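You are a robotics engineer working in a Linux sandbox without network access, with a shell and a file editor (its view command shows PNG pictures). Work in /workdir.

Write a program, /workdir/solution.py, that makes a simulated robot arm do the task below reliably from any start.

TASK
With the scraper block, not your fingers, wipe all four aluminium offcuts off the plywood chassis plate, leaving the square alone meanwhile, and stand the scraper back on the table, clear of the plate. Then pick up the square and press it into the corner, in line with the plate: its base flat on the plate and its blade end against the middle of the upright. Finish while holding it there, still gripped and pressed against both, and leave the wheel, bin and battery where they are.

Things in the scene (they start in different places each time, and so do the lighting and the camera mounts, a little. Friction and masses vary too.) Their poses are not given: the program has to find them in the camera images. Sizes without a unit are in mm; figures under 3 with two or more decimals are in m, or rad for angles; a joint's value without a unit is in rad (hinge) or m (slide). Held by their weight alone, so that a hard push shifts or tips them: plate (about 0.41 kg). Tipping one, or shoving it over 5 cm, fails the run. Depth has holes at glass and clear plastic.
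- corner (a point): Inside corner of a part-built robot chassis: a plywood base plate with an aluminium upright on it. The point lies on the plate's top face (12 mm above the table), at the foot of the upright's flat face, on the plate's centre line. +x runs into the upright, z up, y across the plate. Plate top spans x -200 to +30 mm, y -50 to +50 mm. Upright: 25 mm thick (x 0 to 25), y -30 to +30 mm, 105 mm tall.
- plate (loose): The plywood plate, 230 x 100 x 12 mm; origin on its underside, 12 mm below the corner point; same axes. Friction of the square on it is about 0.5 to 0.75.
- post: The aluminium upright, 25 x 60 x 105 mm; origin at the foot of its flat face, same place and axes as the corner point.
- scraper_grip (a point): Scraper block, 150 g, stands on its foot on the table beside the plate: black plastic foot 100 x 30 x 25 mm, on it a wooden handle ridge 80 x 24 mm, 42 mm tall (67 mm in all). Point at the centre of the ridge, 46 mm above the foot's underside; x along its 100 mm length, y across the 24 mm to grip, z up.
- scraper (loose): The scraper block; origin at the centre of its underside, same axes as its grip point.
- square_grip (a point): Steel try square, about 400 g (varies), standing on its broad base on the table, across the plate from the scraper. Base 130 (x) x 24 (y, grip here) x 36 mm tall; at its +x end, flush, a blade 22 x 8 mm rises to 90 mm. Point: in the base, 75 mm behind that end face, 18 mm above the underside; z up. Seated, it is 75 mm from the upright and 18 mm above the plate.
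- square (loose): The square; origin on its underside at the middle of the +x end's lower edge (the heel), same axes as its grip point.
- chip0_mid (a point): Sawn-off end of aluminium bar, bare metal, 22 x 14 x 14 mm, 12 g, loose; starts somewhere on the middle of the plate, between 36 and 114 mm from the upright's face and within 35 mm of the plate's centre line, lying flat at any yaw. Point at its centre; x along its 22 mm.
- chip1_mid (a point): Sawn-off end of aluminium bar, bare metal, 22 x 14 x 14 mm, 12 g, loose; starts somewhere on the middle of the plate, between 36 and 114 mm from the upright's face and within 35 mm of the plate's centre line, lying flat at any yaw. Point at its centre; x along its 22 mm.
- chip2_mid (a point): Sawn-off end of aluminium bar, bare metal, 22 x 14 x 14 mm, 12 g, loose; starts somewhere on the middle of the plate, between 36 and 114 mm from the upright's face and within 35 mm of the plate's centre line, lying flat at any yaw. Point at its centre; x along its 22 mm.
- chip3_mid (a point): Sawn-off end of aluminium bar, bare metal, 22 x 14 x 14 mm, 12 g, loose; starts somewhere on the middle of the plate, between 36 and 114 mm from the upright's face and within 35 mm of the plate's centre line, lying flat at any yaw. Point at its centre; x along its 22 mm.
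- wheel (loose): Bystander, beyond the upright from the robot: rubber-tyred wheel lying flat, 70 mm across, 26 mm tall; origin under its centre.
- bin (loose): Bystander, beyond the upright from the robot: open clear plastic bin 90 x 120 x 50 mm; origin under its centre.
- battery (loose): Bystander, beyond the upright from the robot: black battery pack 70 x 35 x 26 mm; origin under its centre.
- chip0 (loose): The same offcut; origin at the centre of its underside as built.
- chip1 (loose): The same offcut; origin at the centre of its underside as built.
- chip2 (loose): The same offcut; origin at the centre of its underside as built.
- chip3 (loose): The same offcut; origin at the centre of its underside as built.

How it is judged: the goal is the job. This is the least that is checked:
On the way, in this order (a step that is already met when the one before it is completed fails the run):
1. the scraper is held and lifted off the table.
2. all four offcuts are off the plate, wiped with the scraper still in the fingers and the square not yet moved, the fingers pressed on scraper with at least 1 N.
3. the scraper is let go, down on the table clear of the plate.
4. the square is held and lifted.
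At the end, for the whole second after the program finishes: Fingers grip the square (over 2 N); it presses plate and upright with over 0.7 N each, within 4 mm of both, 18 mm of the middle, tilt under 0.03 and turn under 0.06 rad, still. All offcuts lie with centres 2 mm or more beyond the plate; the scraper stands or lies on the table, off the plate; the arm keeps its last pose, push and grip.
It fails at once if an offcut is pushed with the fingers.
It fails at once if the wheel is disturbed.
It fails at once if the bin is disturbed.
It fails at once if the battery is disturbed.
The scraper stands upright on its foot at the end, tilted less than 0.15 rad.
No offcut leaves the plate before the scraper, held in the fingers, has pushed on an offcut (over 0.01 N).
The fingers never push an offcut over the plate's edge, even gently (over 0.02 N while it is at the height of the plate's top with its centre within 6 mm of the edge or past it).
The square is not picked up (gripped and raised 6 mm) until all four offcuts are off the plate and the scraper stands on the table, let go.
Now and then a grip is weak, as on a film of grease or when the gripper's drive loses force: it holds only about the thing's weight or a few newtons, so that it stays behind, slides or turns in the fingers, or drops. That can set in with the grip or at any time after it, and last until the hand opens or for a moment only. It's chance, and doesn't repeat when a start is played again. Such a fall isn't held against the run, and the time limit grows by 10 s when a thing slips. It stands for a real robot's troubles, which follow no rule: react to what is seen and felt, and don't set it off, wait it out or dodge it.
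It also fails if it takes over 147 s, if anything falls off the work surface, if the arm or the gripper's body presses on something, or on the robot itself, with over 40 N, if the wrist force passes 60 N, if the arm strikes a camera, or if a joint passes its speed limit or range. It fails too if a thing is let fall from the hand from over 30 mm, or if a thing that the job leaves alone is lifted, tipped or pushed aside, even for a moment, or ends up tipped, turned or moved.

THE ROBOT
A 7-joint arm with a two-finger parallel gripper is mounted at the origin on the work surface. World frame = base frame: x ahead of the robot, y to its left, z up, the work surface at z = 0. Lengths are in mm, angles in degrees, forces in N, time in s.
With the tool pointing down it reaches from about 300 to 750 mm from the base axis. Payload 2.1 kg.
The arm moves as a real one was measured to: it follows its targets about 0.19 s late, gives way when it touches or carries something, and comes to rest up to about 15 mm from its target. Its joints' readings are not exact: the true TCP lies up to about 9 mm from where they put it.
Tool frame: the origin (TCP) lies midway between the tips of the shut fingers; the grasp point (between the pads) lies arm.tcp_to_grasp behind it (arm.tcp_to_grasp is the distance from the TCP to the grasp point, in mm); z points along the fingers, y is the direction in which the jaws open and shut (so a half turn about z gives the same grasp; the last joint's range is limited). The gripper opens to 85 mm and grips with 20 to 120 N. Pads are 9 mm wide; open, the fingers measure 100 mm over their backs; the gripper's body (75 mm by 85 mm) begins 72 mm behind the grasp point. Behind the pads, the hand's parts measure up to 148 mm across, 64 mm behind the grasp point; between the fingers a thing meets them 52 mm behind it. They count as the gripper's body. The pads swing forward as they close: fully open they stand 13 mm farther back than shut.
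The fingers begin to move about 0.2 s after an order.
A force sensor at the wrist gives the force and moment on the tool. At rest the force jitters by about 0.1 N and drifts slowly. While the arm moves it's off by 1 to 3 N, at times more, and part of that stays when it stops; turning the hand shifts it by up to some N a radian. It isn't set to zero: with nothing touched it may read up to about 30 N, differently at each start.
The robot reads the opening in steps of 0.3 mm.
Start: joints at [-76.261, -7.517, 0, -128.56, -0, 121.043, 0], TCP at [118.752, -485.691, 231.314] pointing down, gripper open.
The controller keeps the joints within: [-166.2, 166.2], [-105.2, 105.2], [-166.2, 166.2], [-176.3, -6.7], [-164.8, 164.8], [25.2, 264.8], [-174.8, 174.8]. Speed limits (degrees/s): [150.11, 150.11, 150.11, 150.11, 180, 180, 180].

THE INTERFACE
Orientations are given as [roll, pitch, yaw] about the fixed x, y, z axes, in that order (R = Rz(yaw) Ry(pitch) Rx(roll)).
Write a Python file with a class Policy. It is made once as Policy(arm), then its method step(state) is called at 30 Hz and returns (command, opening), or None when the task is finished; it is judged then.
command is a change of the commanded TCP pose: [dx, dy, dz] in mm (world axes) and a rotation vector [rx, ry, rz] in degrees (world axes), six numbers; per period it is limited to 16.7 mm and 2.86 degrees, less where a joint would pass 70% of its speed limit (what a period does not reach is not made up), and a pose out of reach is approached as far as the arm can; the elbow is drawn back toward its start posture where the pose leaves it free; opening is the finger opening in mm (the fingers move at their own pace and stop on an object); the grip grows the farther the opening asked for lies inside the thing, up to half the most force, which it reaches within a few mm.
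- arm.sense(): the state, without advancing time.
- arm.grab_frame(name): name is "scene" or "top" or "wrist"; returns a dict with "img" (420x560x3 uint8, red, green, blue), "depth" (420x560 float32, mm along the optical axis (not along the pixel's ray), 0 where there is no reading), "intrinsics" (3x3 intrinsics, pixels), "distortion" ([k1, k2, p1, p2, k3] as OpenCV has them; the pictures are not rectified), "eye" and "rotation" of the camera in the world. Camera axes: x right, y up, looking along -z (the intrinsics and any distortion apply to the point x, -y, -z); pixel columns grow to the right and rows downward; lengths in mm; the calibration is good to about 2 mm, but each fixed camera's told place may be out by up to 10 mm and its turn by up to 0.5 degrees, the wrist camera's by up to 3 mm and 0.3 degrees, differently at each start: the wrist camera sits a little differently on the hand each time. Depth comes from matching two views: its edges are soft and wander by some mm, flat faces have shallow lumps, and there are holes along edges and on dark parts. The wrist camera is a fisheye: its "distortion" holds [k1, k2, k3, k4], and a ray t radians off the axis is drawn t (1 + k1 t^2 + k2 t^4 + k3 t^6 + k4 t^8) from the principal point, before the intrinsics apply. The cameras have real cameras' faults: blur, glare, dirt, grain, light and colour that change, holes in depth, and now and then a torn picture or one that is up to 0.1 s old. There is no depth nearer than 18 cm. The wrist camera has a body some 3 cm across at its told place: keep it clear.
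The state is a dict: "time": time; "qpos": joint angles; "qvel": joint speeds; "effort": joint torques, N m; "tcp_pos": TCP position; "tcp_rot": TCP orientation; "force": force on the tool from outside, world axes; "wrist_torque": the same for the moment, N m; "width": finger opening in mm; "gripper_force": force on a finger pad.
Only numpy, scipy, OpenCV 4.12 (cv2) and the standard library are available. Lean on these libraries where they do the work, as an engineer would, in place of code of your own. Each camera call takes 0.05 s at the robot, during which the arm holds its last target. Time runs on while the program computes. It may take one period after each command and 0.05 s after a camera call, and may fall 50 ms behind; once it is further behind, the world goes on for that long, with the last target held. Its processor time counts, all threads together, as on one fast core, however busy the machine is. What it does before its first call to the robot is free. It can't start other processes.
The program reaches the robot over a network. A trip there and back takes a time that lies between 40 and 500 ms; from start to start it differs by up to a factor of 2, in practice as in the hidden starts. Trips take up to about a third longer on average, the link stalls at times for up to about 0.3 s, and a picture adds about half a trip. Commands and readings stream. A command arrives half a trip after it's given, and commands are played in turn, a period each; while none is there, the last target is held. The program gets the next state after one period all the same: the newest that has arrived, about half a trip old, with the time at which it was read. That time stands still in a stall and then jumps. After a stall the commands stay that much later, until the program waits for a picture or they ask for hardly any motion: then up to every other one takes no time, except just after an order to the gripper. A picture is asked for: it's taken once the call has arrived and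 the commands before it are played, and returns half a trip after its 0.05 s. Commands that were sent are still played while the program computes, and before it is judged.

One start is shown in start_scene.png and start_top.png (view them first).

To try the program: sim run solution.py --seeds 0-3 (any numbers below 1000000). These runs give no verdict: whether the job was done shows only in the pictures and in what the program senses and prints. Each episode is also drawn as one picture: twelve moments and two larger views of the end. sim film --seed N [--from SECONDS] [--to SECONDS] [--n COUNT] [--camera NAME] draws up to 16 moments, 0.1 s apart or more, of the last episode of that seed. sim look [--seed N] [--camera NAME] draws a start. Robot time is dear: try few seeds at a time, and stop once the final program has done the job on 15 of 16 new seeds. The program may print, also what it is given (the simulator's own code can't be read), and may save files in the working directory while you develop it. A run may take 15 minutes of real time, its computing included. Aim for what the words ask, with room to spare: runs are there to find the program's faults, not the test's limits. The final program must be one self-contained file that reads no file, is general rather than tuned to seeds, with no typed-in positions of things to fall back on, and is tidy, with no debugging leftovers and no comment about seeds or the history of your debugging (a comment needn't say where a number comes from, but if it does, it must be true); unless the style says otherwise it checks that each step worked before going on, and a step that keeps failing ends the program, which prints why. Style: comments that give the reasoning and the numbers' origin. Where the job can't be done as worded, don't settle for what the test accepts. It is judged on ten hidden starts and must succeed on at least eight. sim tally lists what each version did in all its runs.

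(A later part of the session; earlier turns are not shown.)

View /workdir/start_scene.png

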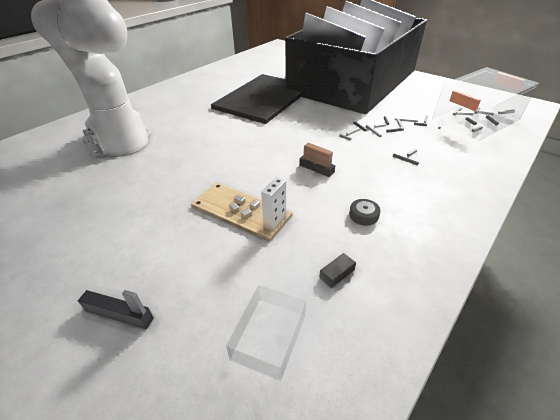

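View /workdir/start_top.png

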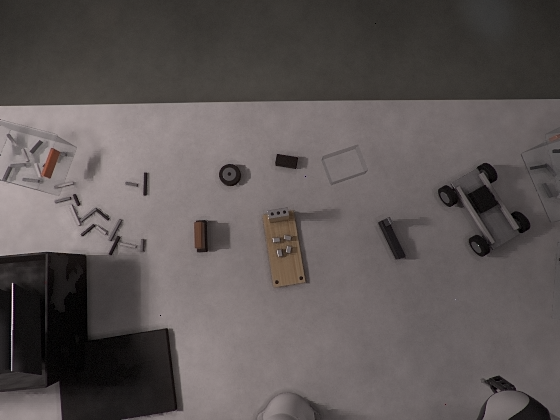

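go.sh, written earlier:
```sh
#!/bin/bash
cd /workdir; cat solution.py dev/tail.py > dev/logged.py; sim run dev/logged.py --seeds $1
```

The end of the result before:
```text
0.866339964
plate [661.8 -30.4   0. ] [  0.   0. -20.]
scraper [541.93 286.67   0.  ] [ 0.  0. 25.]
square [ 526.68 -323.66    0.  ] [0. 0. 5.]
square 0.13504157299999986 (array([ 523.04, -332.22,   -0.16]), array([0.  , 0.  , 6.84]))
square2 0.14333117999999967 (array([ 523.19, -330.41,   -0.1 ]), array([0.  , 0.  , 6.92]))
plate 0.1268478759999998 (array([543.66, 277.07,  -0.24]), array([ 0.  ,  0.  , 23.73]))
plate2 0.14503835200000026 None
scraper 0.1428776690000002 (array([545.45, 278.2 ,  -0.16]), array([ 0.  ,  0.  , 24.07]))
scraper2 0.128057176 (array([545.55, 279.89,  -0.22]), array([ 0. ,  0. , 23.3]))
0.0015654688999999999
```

```bash
cd /workdir; dev/go.sh 0-0
```

```text
seed 0: ran (87.16 s, 0.82 s of it while the program computed)
  peaks (forces smoothed over 0.04 s; joint_speed as a share of its limit): {'wrist_N': 5.98, 'joint_speed': 0.36}
  printed:
    [[-89.50660614  18.35705589]
     [-89.36274649 -21.94494912]
     [-53.70815653  23.22028955]
     [-50.4621617  -15.32389649]]
    clear 2.0907294706301145
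    []
    clear 1.5552876280994132
    [1.76950794 2.17902296] [8.41120579 1.37580781 1.69663352] [ 0.03023402 -0.05247663 -0.02998032]
    Done at 85 s.
    log 0
seed 0 drawn, picture: /workdir/pics/film_3_0.png
1 run
```

```bash
cd /workdir; python3 dev/plot.py data/r_0.pkl 8 40 pics/p.png; python3 dev/plot.py data/r_0.pkl 42 86 pics/p2.png
```

View /workdir/pics/film_3_0.png

View /workdir/pics/p.png

View /workdir/pics/p2.png

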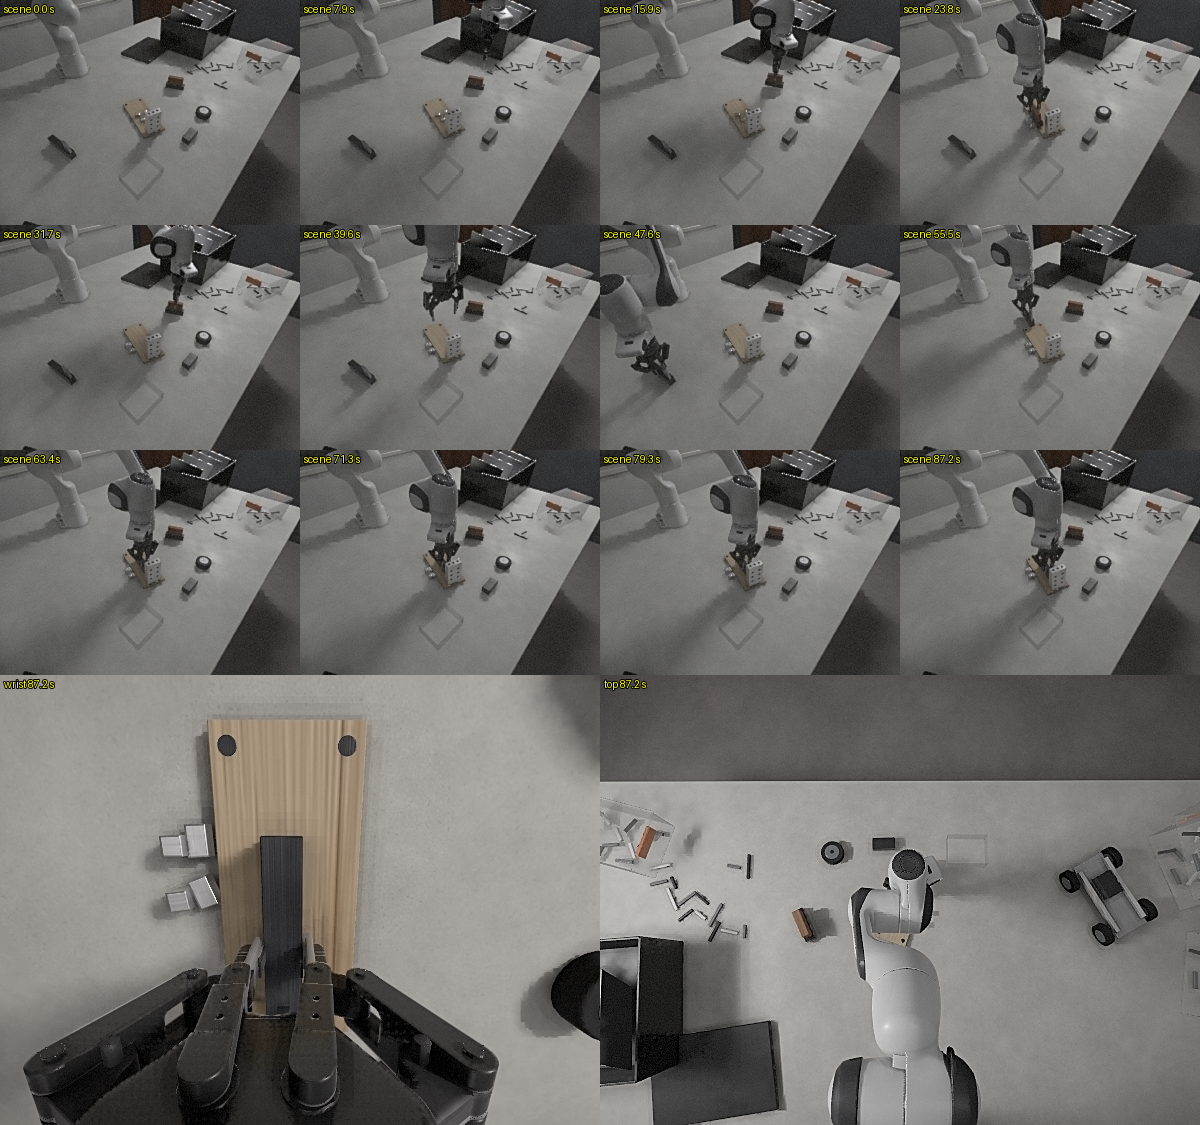

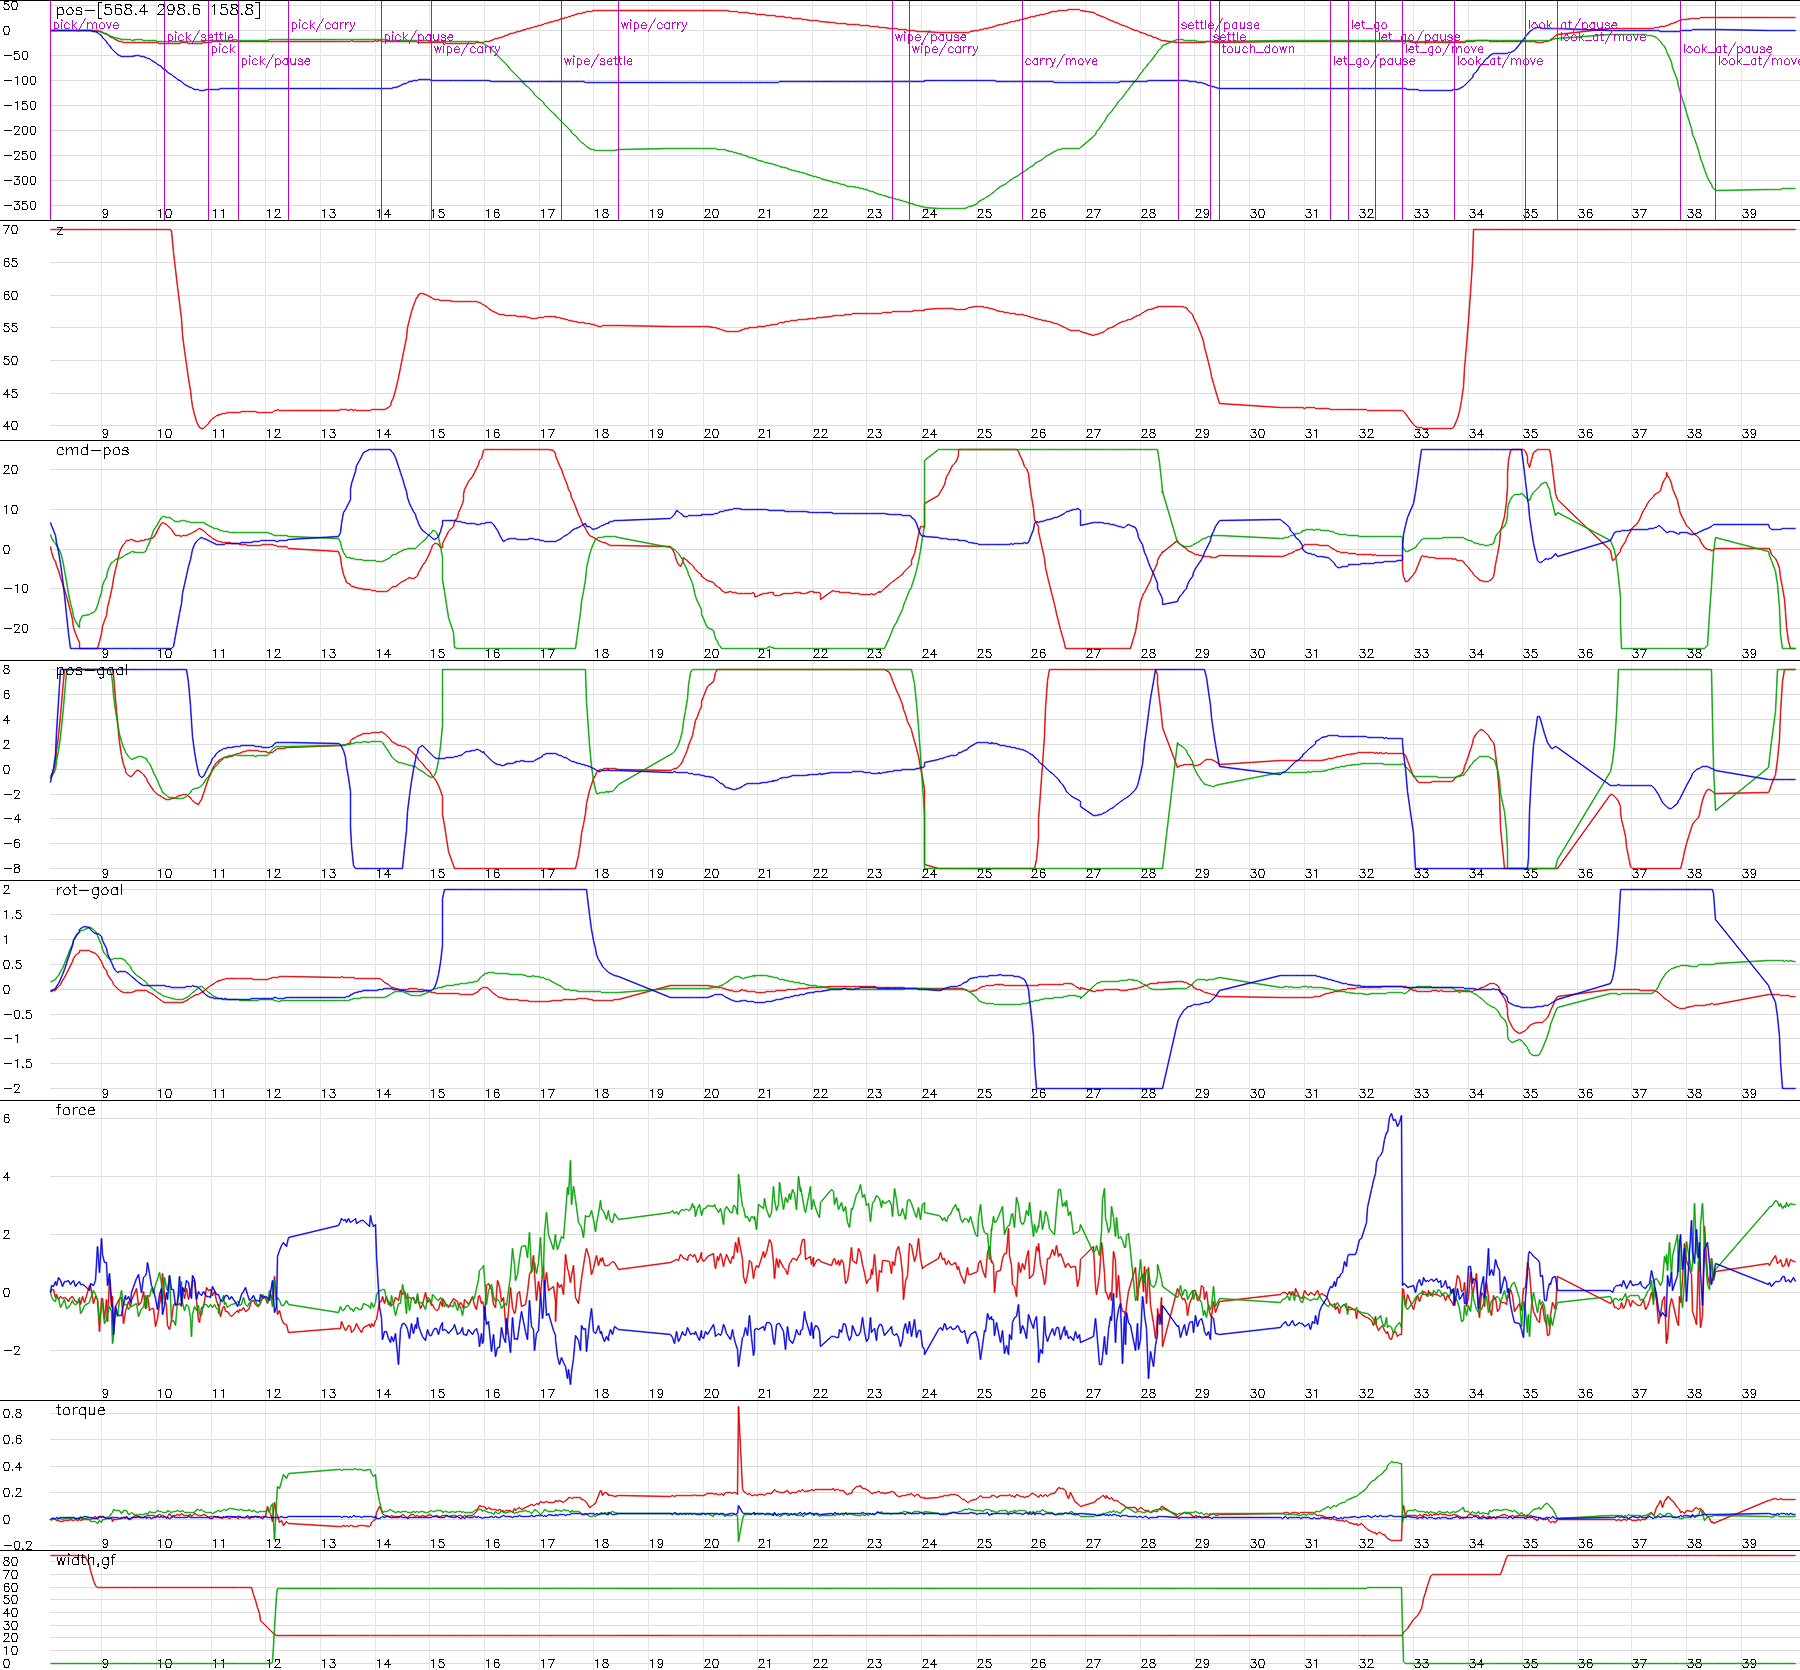

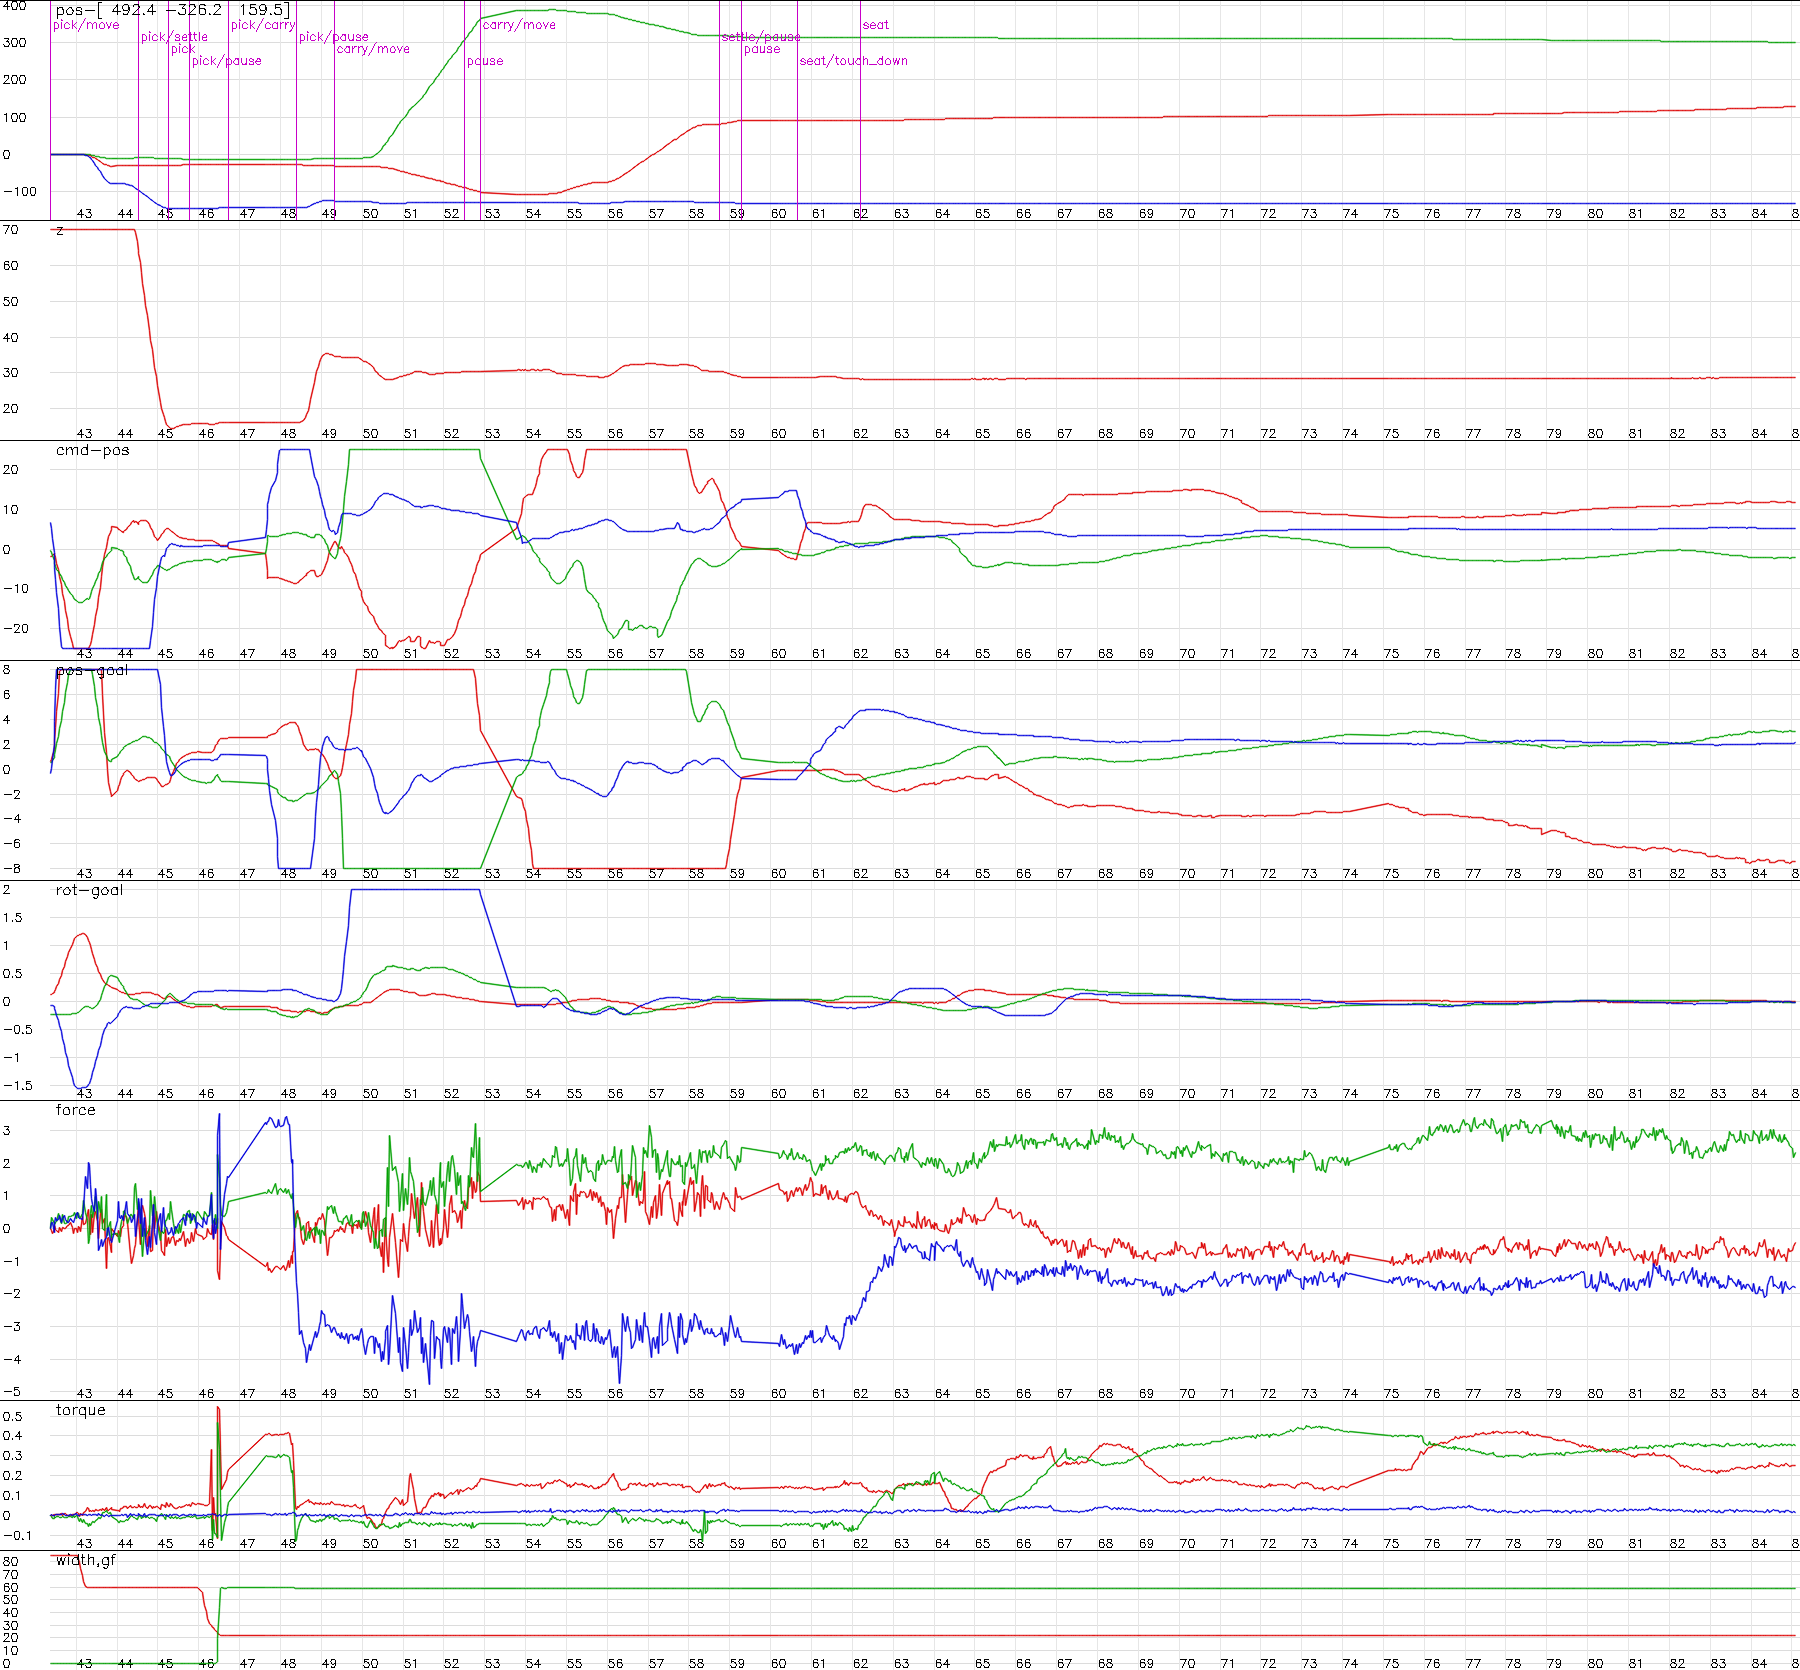

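```bash
cd /workdir; cat > dev/exp2.py <<'E'

class Policy(Policy):
    def run(self):
        self.find_things()
        yield from self.look_at(SQUARE)
        yield from self.pick(SQUARE)
        home=self.poses['square']
        print('inhand',self.in_hand.p,self.in_hand.r.as_euler('xyz',degrees=True))
        yield from self.carry(home*Pose(4*Z,Rotation.from_rotvec(np.radians(3)*Y)),30)
        yield from self.settle(1.5)
        yield from self.pause(2)
        yield from self.calib(home)
    def calib(self,home):
        f=home.r.apply(X)
        for d,n in((-Z,12),(f,14),(-f,28),(f,14),(Z,14)):
            for _ in range(n*5):
                self.servo.goal=self.servo.goal.shifted(np.r_[d*.2,0,0,0]);yield from self.tick(trimmed=NO_AXES)
            yield from self.pause(1,trimmed=NO_AXES)
        yield from self.pause(1.5,trimmed=NO_AXES)
E
cat solution.py dev/exp2.py dev/tail.py > dev/logged.py; sim run dev/logged.py --seeds 3-3;  python3 dev/plot.py data/r_1.pkl 8 60 pics/p.png
```

View /workdir/pics/p.png

```text
seed 3: ran (37.97 s, 0.58 s of it while the program computed)
  peaks (forces smoothed over 0.04 s; joint_speed as a share of its limit): {'wrist_N': 4.63, 'joint_speed': 0.37}
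  printed:
    inhand [-61.19423801  -0.18251968   5.90524706] [ 1.79966259e+02  1.34136018e-01 -1.78425295e-01]
    log 1
seed 3 drawn, picture: /workdir/pics/film_4_3.png
1 run
```

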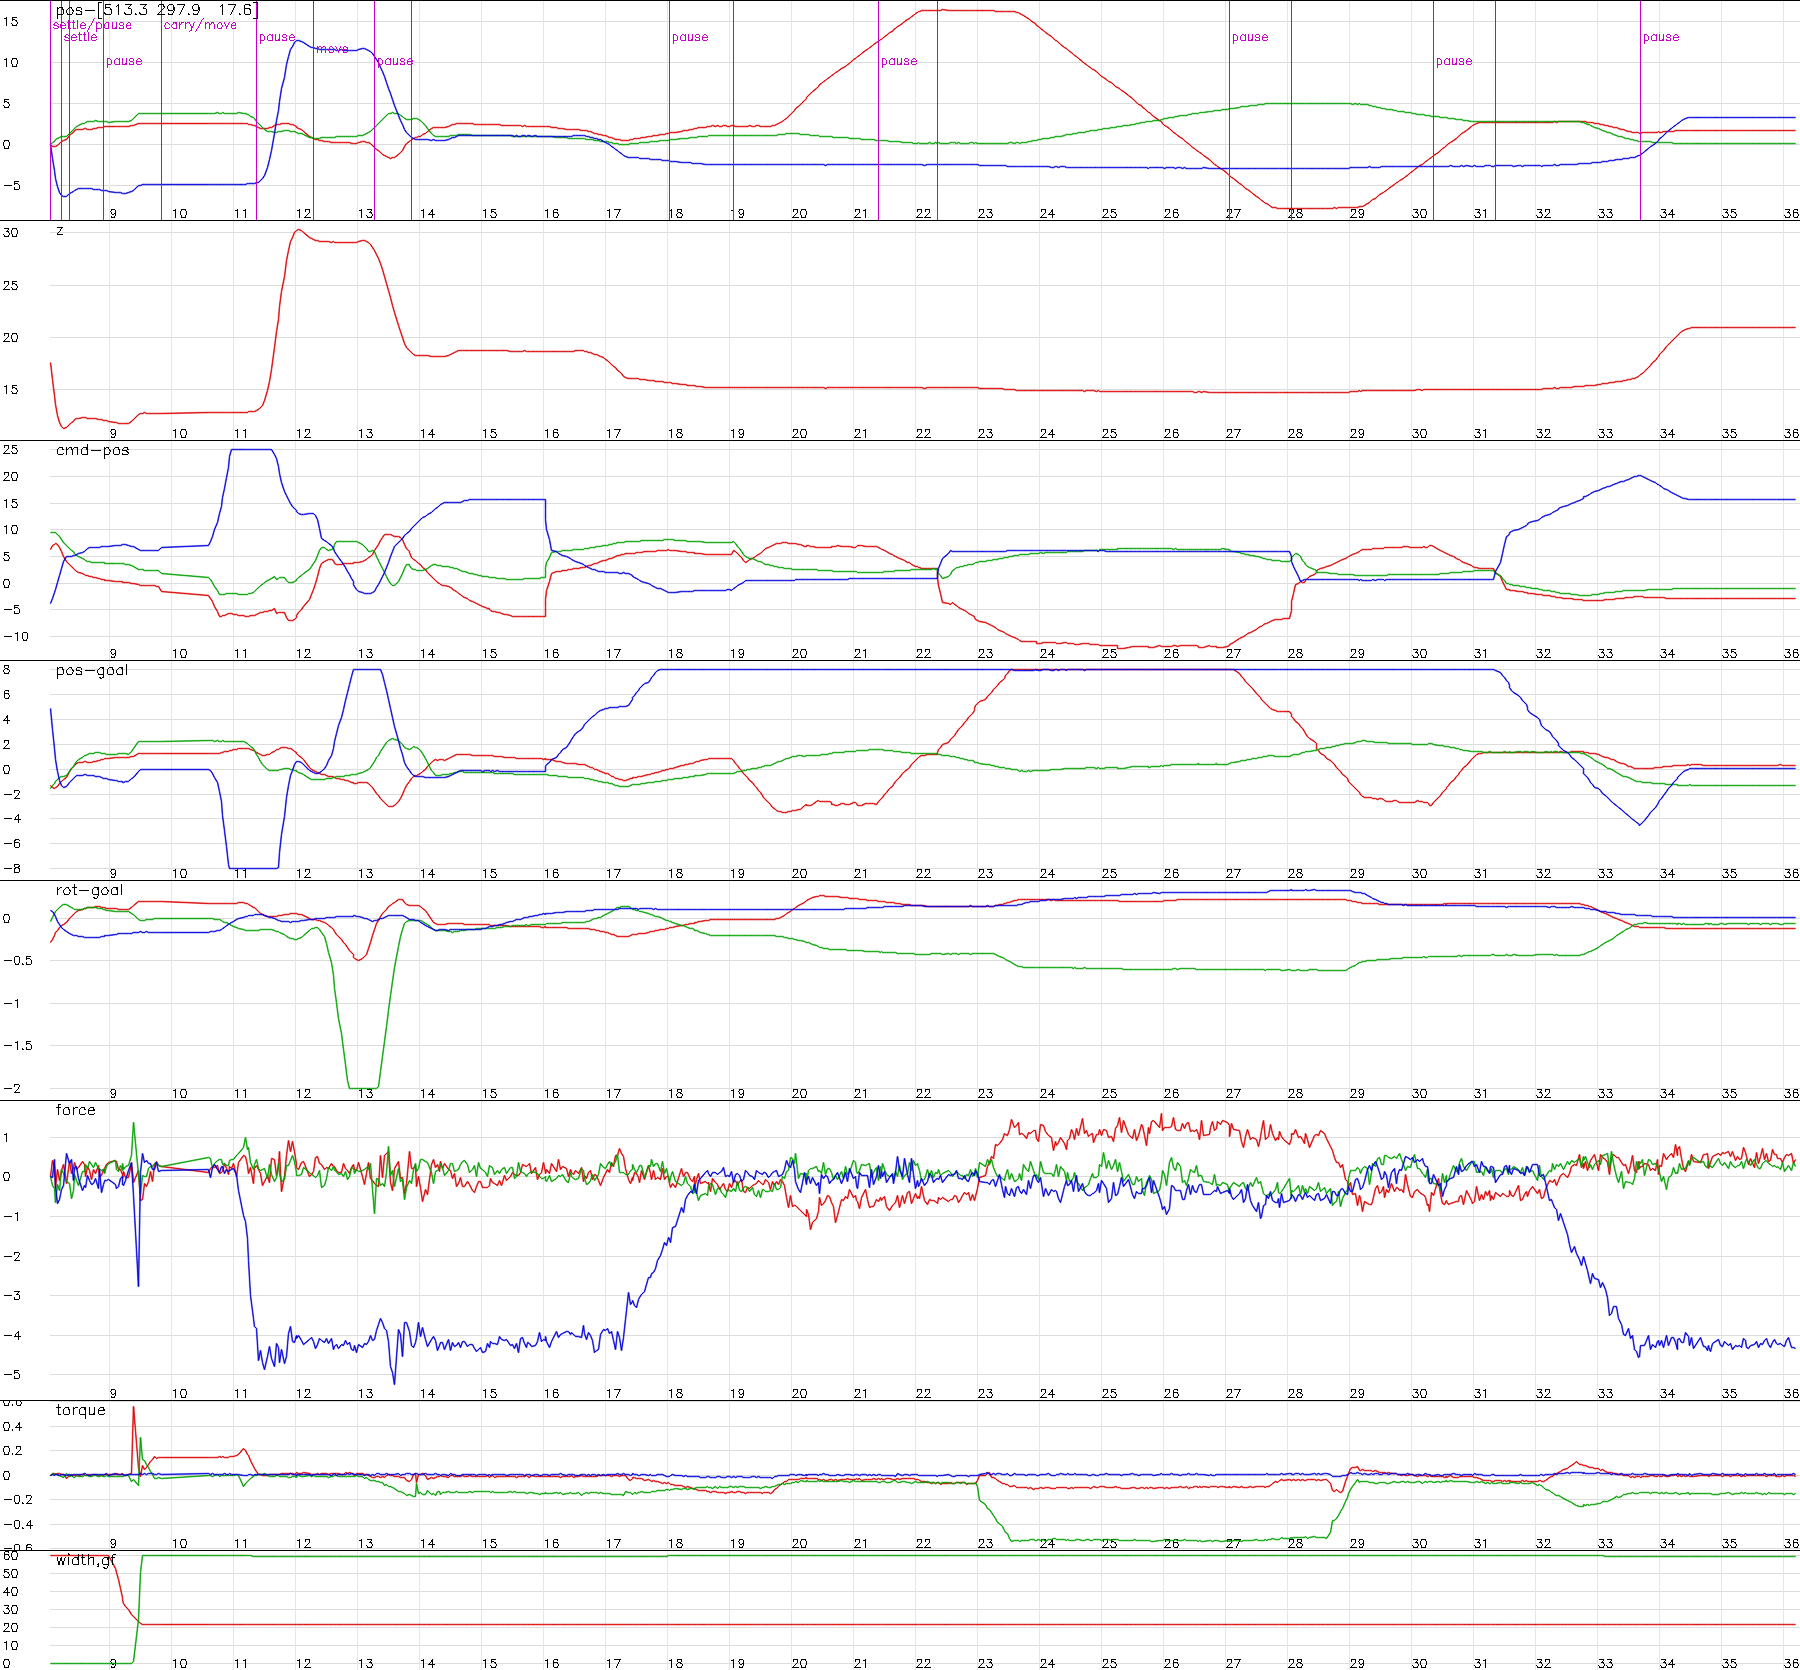

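```bash
cd /workdir; python3 - <<'E'
import pickle,numpy as np
from scipy.spatial.transform import Rotation as Rot
np.set_printoptions(precision=3,suppress=True,linewidth=170)
def show(fn,ts,dt=1):
    log,fr=pickle.load(open(fn,'rb'));g=lambda k:np.array([l[k] for l in log]);t=g('time')
    ref=None
    for a in ts:
        m=(t>a)&(t<a+dt)
        if not m.any():continue
        R=Rot.from_euler('z',g('tcp_rot')[m][0,2],degrees=True) if ref is None else R
        v=np.r_[R.inv().apply(g('force')[m].mean(0)),R.inv().apply(g('wrist_torque')[m].mean(0)),R.inv().apply(g('tcp_pos')[m].mean(0)),g('tcp_rot')[m][:,1].mean()]
        if ref is None:ref=v
        print(a,v-ref,g('force')[m].std(0),g('wrist_torque')[m].std(0))
show('data/r_1.pkl',[15,12,14,16,18.6,20.3,21,22,24,25,26,27,27.6,29.3,30,31,34,35])
print()
show('data/e1_0.pkl',[44,45,46,47,48,49,50,51,52,53,54,55,56,57,58,59,60,61])
print()
show('data/r_0.pkl',[60,61]+list(range(62,85,1)))
E
```

```text
15 [0. 0. 0. 0. 0. 0. 0. 0. 0. 0.] [0.187 0.103 0.115] [0.004 0.005 0.003]
12 [ 0.243 -0.009  0.01  -0.002  0.134  0.002 -1.661 -0.374 10.663 -2.989] [0.118 0.124 0.115] [0.005 0.004 0.004]
14 [-0.072  0.095 -0.004  0.001 -0.     0.002 -0.163  0.209 -0.237 -0.024] [0.271 0.141 0.128] [0.01  0.01  0.004]
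16 [ 0.116 -0.118  0.166  0.002 -0.005  0.    -0.479 -0.411 -0.113  0.049] [0.135 0.121 0.156] [0.004 0.005 0.004]
18.6 [-0.114 -0.504  4.281 -0.136  0.018 -0.018 -0.086  0.001 -3.473 -0.089] [0.098 0.097 0.083] [0.005 0.004 0.004]
20.3 [-0.681 -0.089  4.153 -0.041  0.085 -0.001  6.634  1.044 -3.524 -0.201] [0.243 0.123 0.14 ] [0.004 0.003 0.004]
21 [-0.603 -0.085  4.266 -0.037  0.083 -0.002 10.627  1.395 -3.519 -0.246] [0.134 0.144 0.2  ] [0.004 0.005 0.004]
22 [-0.531 -0.147  4.189 -0.064  0.068 -0.006 13.898  1.72  -3.517 -0.276] [0.095 0.094 0.101] [0.01  0.004 0.004]
24 [ 1.037  0.078  3.898 -0.02  -0.398  0.002  8.66   1.836 -3.803 -0.424] [0.177 0.176 0.158] [0.004 0.005 0.004]
25 [ 1.178  0.122  3.883 -0.018 -0.4    0.002  2.896  1.965 -3.871 -0.44 ] [0.184 0.256 0.206] [0.004 0.004 0.003]
26 [ 1.23   0.111  3.82  -0.013 -0.403  0.002 -3.244  2.121 -3.922 -0.437] [0.126 0.204 0.18 ] [0.004 0.004 0.003]
27 [ 1.119 -0.213  3.648 -0.001 -0.396  0.003 -8.91   2.082 -3.973 -0.445] [0.174 0.126 0.202] [0.02  0.007 0.003]
27.6 [  1.098  -0.275   3.678   0.03   -0.375   0.005 -10.543   2.006  -3.986  -0.447] [0.131 0.11  0.104] [0.02  0.008 0.003]
29.3 [-0.442  0.083  4.427  0.005  0.085  0.005 -7.111  1.731 -3.756 -0.323] [0.191 0.211 0.204] [0.014 0.005 0.004]
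30 [-0.53  -0.121  4.331 -0.015  0.086  0.001 -3.198  1.687 -3.697 -0.3  ] [0.164 0.214 0.259] [0.005 0.004 0.004]
31 [-0.454 -0.053  4.4   -0.048  0.07  -0.003  0.032  1.784 -3.661 -0.284] [0.107 0.08  0.112] [0.009 0.004 0.004]
34 [ 0.434  0.182  0.02   0.007 -0.008  0.003 -0.481 -1.01   1.69   0.024] [0.158 0.182 0.115] [0.004 0.004 0.004]
35 [ 0.466  0.269 -0.015  0.006 -0.006  0.004 -0.45  -1.039  2.248  0.024] [0.122 0.073 0.071] [0.003 0.003 0.003]

44 [0. 0. 0. 0. 0. 0. 0. 0. 0. 0.] [0.108 0.09  0.101] [0.003 0.004 0.003]
45 [-0.134 -0.219  0.06  -0.002 -0.004 -0.    -1.499 -0.062 -1.195  0.165] [0.135 0.223 0.125] [0.005 0.008 0.003]
46 [ 0.111 -0.159  0.098 -0.004 -0.021 -0.002 -3.973  0.037 -3.156  0.436] [0.132 0.157 0.108] [0.004 0.006 0.003]
47 [ 0.167 -0.186  0.113 -0.001 -0.038 -0.005 -7.855 -0.09  -6.46   0.878] [0.278 0.218 0.204] [0.006 0.011 0.004]
48 [  0.087  -0.351   0.168  -0.002  -0.065  -0.005 -11.703  -0.222 -13.953   1.552] [0.261 0.192 0.185] [0.009 0.008 0.004]
49 [ -0.051  -0.253   0.819  -0.006  -0.05   -0.005 -12.234  -0.209 -22.436   1.676] [0.261 0.272 0.678] [0.021 0.032 0.004]
50 [ -0.833  -0.252   4.257  -0.028   0.102  -0.008 -10.79   -0.085 -25.262   1.402] [0.356 0.132 1.193] [0.028 0.047 0.003]
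51 [ -2.028  -0.253   8.631  -0.045   0.302  -0.009  -8.94    0.111 -25.74    1.046] [0.295 0.209 1.337] [0.034 0.053 0.005]
52 [ -3.248  -0.46   12.557  -0.083   0.55   -0.013  -7.647   0.286 -26.092   0.767] [0.198 0.153 0.665] [0.03  0.043 0.004]
53 [ -3.352  -0.532  13.086  -0.087   0.587  -0.015  -7.521   0.307 -26.124   0.734] [0.094 0.062 0.122] [0.003 0.004 0.003]
54 [ -3.374  -0.492  13.184  -0.088   0.589  -0.015  -7.516   0.307 -26.123   0.733] [0.101 0.106 0.121] [0.004 0.004 0.003]
55 [ -3.389  -0.403  13.124  -0.085   0.59   -0.014  -7.52    0.304 -26.126   0.733] [0.079 0.101 0.103] [0.003 0.004 0.003]
56 [ -3.418  -0.446  13.191  -0.088   0.595  -0.015  -7.52    0.306 -26.127   0.733] [0.079 0.109 0.082] [0.003 0.004 0.003]
57 [ -3.422  -0.439  13.269  -0.085   0.597  -0.015  -7.519   0.308 -26.126   0.733] [0.094 0.082 0.122] [0.004 0.003 0.003]
58 [ -3.418  -0.38   13.257  -0.083   0.599  -0.016  -7.524   0.304 -26.13    0.734] [0.078 0.08  0.097] [0.003 0.003 0.003]
59 [ -3.394  -0.337  13.297  -0.082   0.597  -0.015  -7.518   0.303 -26.126   0.733] [0.128 0.095 0.098] [0.003 0.003 0.004]
60 [ -3.321  -0.383  13.248  -0.085   0.595  -0.016  -7.521   0.307 -26.129   0.734] [0.113 0.083 0.122] [0.003 0.004 0.003]
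61 [ -3.363  -0.453  13.246  -0.086   0.596  -0.015  -7.521   0.304 -26.126   0.734] [0.089 0.092 0.09 ] [0.002 0.004 0.004]

60 [0. 0. 0. 0. 0. 0. 0. 0. 0. 0.] [0.186 0.117 0.193] [0.003 0.005 0.003]
61 [-0.133 -0.106  0.245  0.005 -0.003  0.001  0.362 -1.151 -0.065 -0.008] [0.16  0.227 0.268] [0.012 0.013 0.004]
62 [-0.69  -0.152  1.754 -0.034  0.069 -0.002  0.347 -1.514 -0.554  0.013] [0.293 0.153 0.597] [0.017 0.059 0.005]
63 [-0.983 -0.396  2.847 -0.058  0.193  0.005  1.766 -1.002 -0.582 -0.097] [0.166 0.169 0.178] [0.009 0.02  0.003]
64 [-0.871 -0.624  2.73  -0.132  0.171  0.003  4.082  0.141 -0.552 -0.159] [0.176 0.186 0.241] [0.051 0.028 0.005]
65 [-0.774 -0.01   2.048  0.03   0.127  0.003  6.317  0.344 -0.514 -0.067] [0.198 0.252 0.162] [0.061 0.034 0.006]
66 [-1.317  0.034  2.106  0.071  0.258  0.02   7.244 -0.43  -0.488  0.086] [0.292 0.108 0.146] [0.016 0.058 0.006]
67 [-1.814 -0.24   2.194  0.006  0.362  0.004  7.748 -0.718 -0.45   0.174] [0.162 0.131 0.133] [0.021 0.013 0.005]
68 [-1.878 -0.108  1.873  0.082  0.368  0.016  8.923 -0.961 -0.439  0.102] [0.151 0.147 0.124] [0.013 0.013 0.005]
69 [-1.93  -0.507  1.686 -0.07   0.382  0.004  9.604 -0.946 -0.427  0.061] [0.126 0.137 0.144] [0.037 0.015 0.003]
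70 [-1.83  -0.505  1.802 -0.107  0.395  0.003 10.367 -0.693 -0.423  0.018] [0.131 0.149 0.174] [0.009 0.007 0.004]
71 [-1.784 -0.725  1.936 -0.133  0.417  0.006 11.438 -0.323 -0.416 -0.044] [0.111 0.146 0.135] [0.01  0.008 0.004]
72 [-1.698 -0.794  1.972 -0.152  0.437  0.009 12.662  0.111 -0.404 -0.113] [0.138 0.102 0.14 ] [0.006 0.013 0.004]
73 [-1.874 -0.844  1.928 -0.169  0.457  0.012 13.991  0.634 -0.397 -0.151] [0.147 0.189 0.126] [0.011 0.007 0.004]
74 [-1.931 -0.876  2.045 -0.16   0.441  0.011 14.586  0.919 -0.391 -0.108] [0.127 0.096 0.087] [0.003 0.002 0.003]
75 [-2.167 -0.428  1.888 -0.055  0.456  0.017 15.348  1.108 -0.387 -0.081] [0.1   0.137 0.082] [0.032 0.007 0.005]
76 [-2.203  0.074  1.71   0.077  0.45   0.017 16.117  0.906 -0.383 -0.096] [0.117 0.134 0.105] [0.018 0.009 0.005]
77 [-2.076  0.242  1.66   0.128  0.433  0.01  17.579  0.269 -0.372 -0.096] [0.19  0.152 0.111] [0.008 0.012 0.009]
78 [-2.04   0.205  1.783  0.13   0.424  0.001 19.301 -0.295 -0.36  -0.076] [0.11  0.119 0.095] [0.009 0.005 0.004]
79 [-1.923  0.085  1.992  0.087  0.419  0.002 21.187 -0.687 -0.342 -0.041] [0.125 0.167 0.111] [0.013 0.005 0.004]
80 [-1.86  -0.098  1.791  0.044  0.417  0.006 23.274 -0.864 -0.313 -0.026] [0.145 0.152 0.163] [0.01  0.005 0.003]
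81 [-2.154 -0.12   1.954  0.016  0.425  0.009 26.246 -0.885 -0.28  -0.03 ] [0.151 0.163 0.225] [0.005 0.006 0.003]
82 [-1.94  -0.483  1.966 -0.042  0.414  0.004 29.384 -0.735 -0.251 -0.029] [0.128 0.165 0.148] [0.022 0.005 0.004]
83 [-1.879 -0.18   1.785 -0.056  0.409  0.003 32.893 -0.423 -0.216 -0.031] [0.162 0.197 0.118] [0.008 0.005 0.004]
84 [-2.007 -0.101  1.702 -0.036  0.414  0.002 36.796 -0.244 -0.172 -0.048] [0.156 0.131 0.166] [0.007 0.005 0.004]
```

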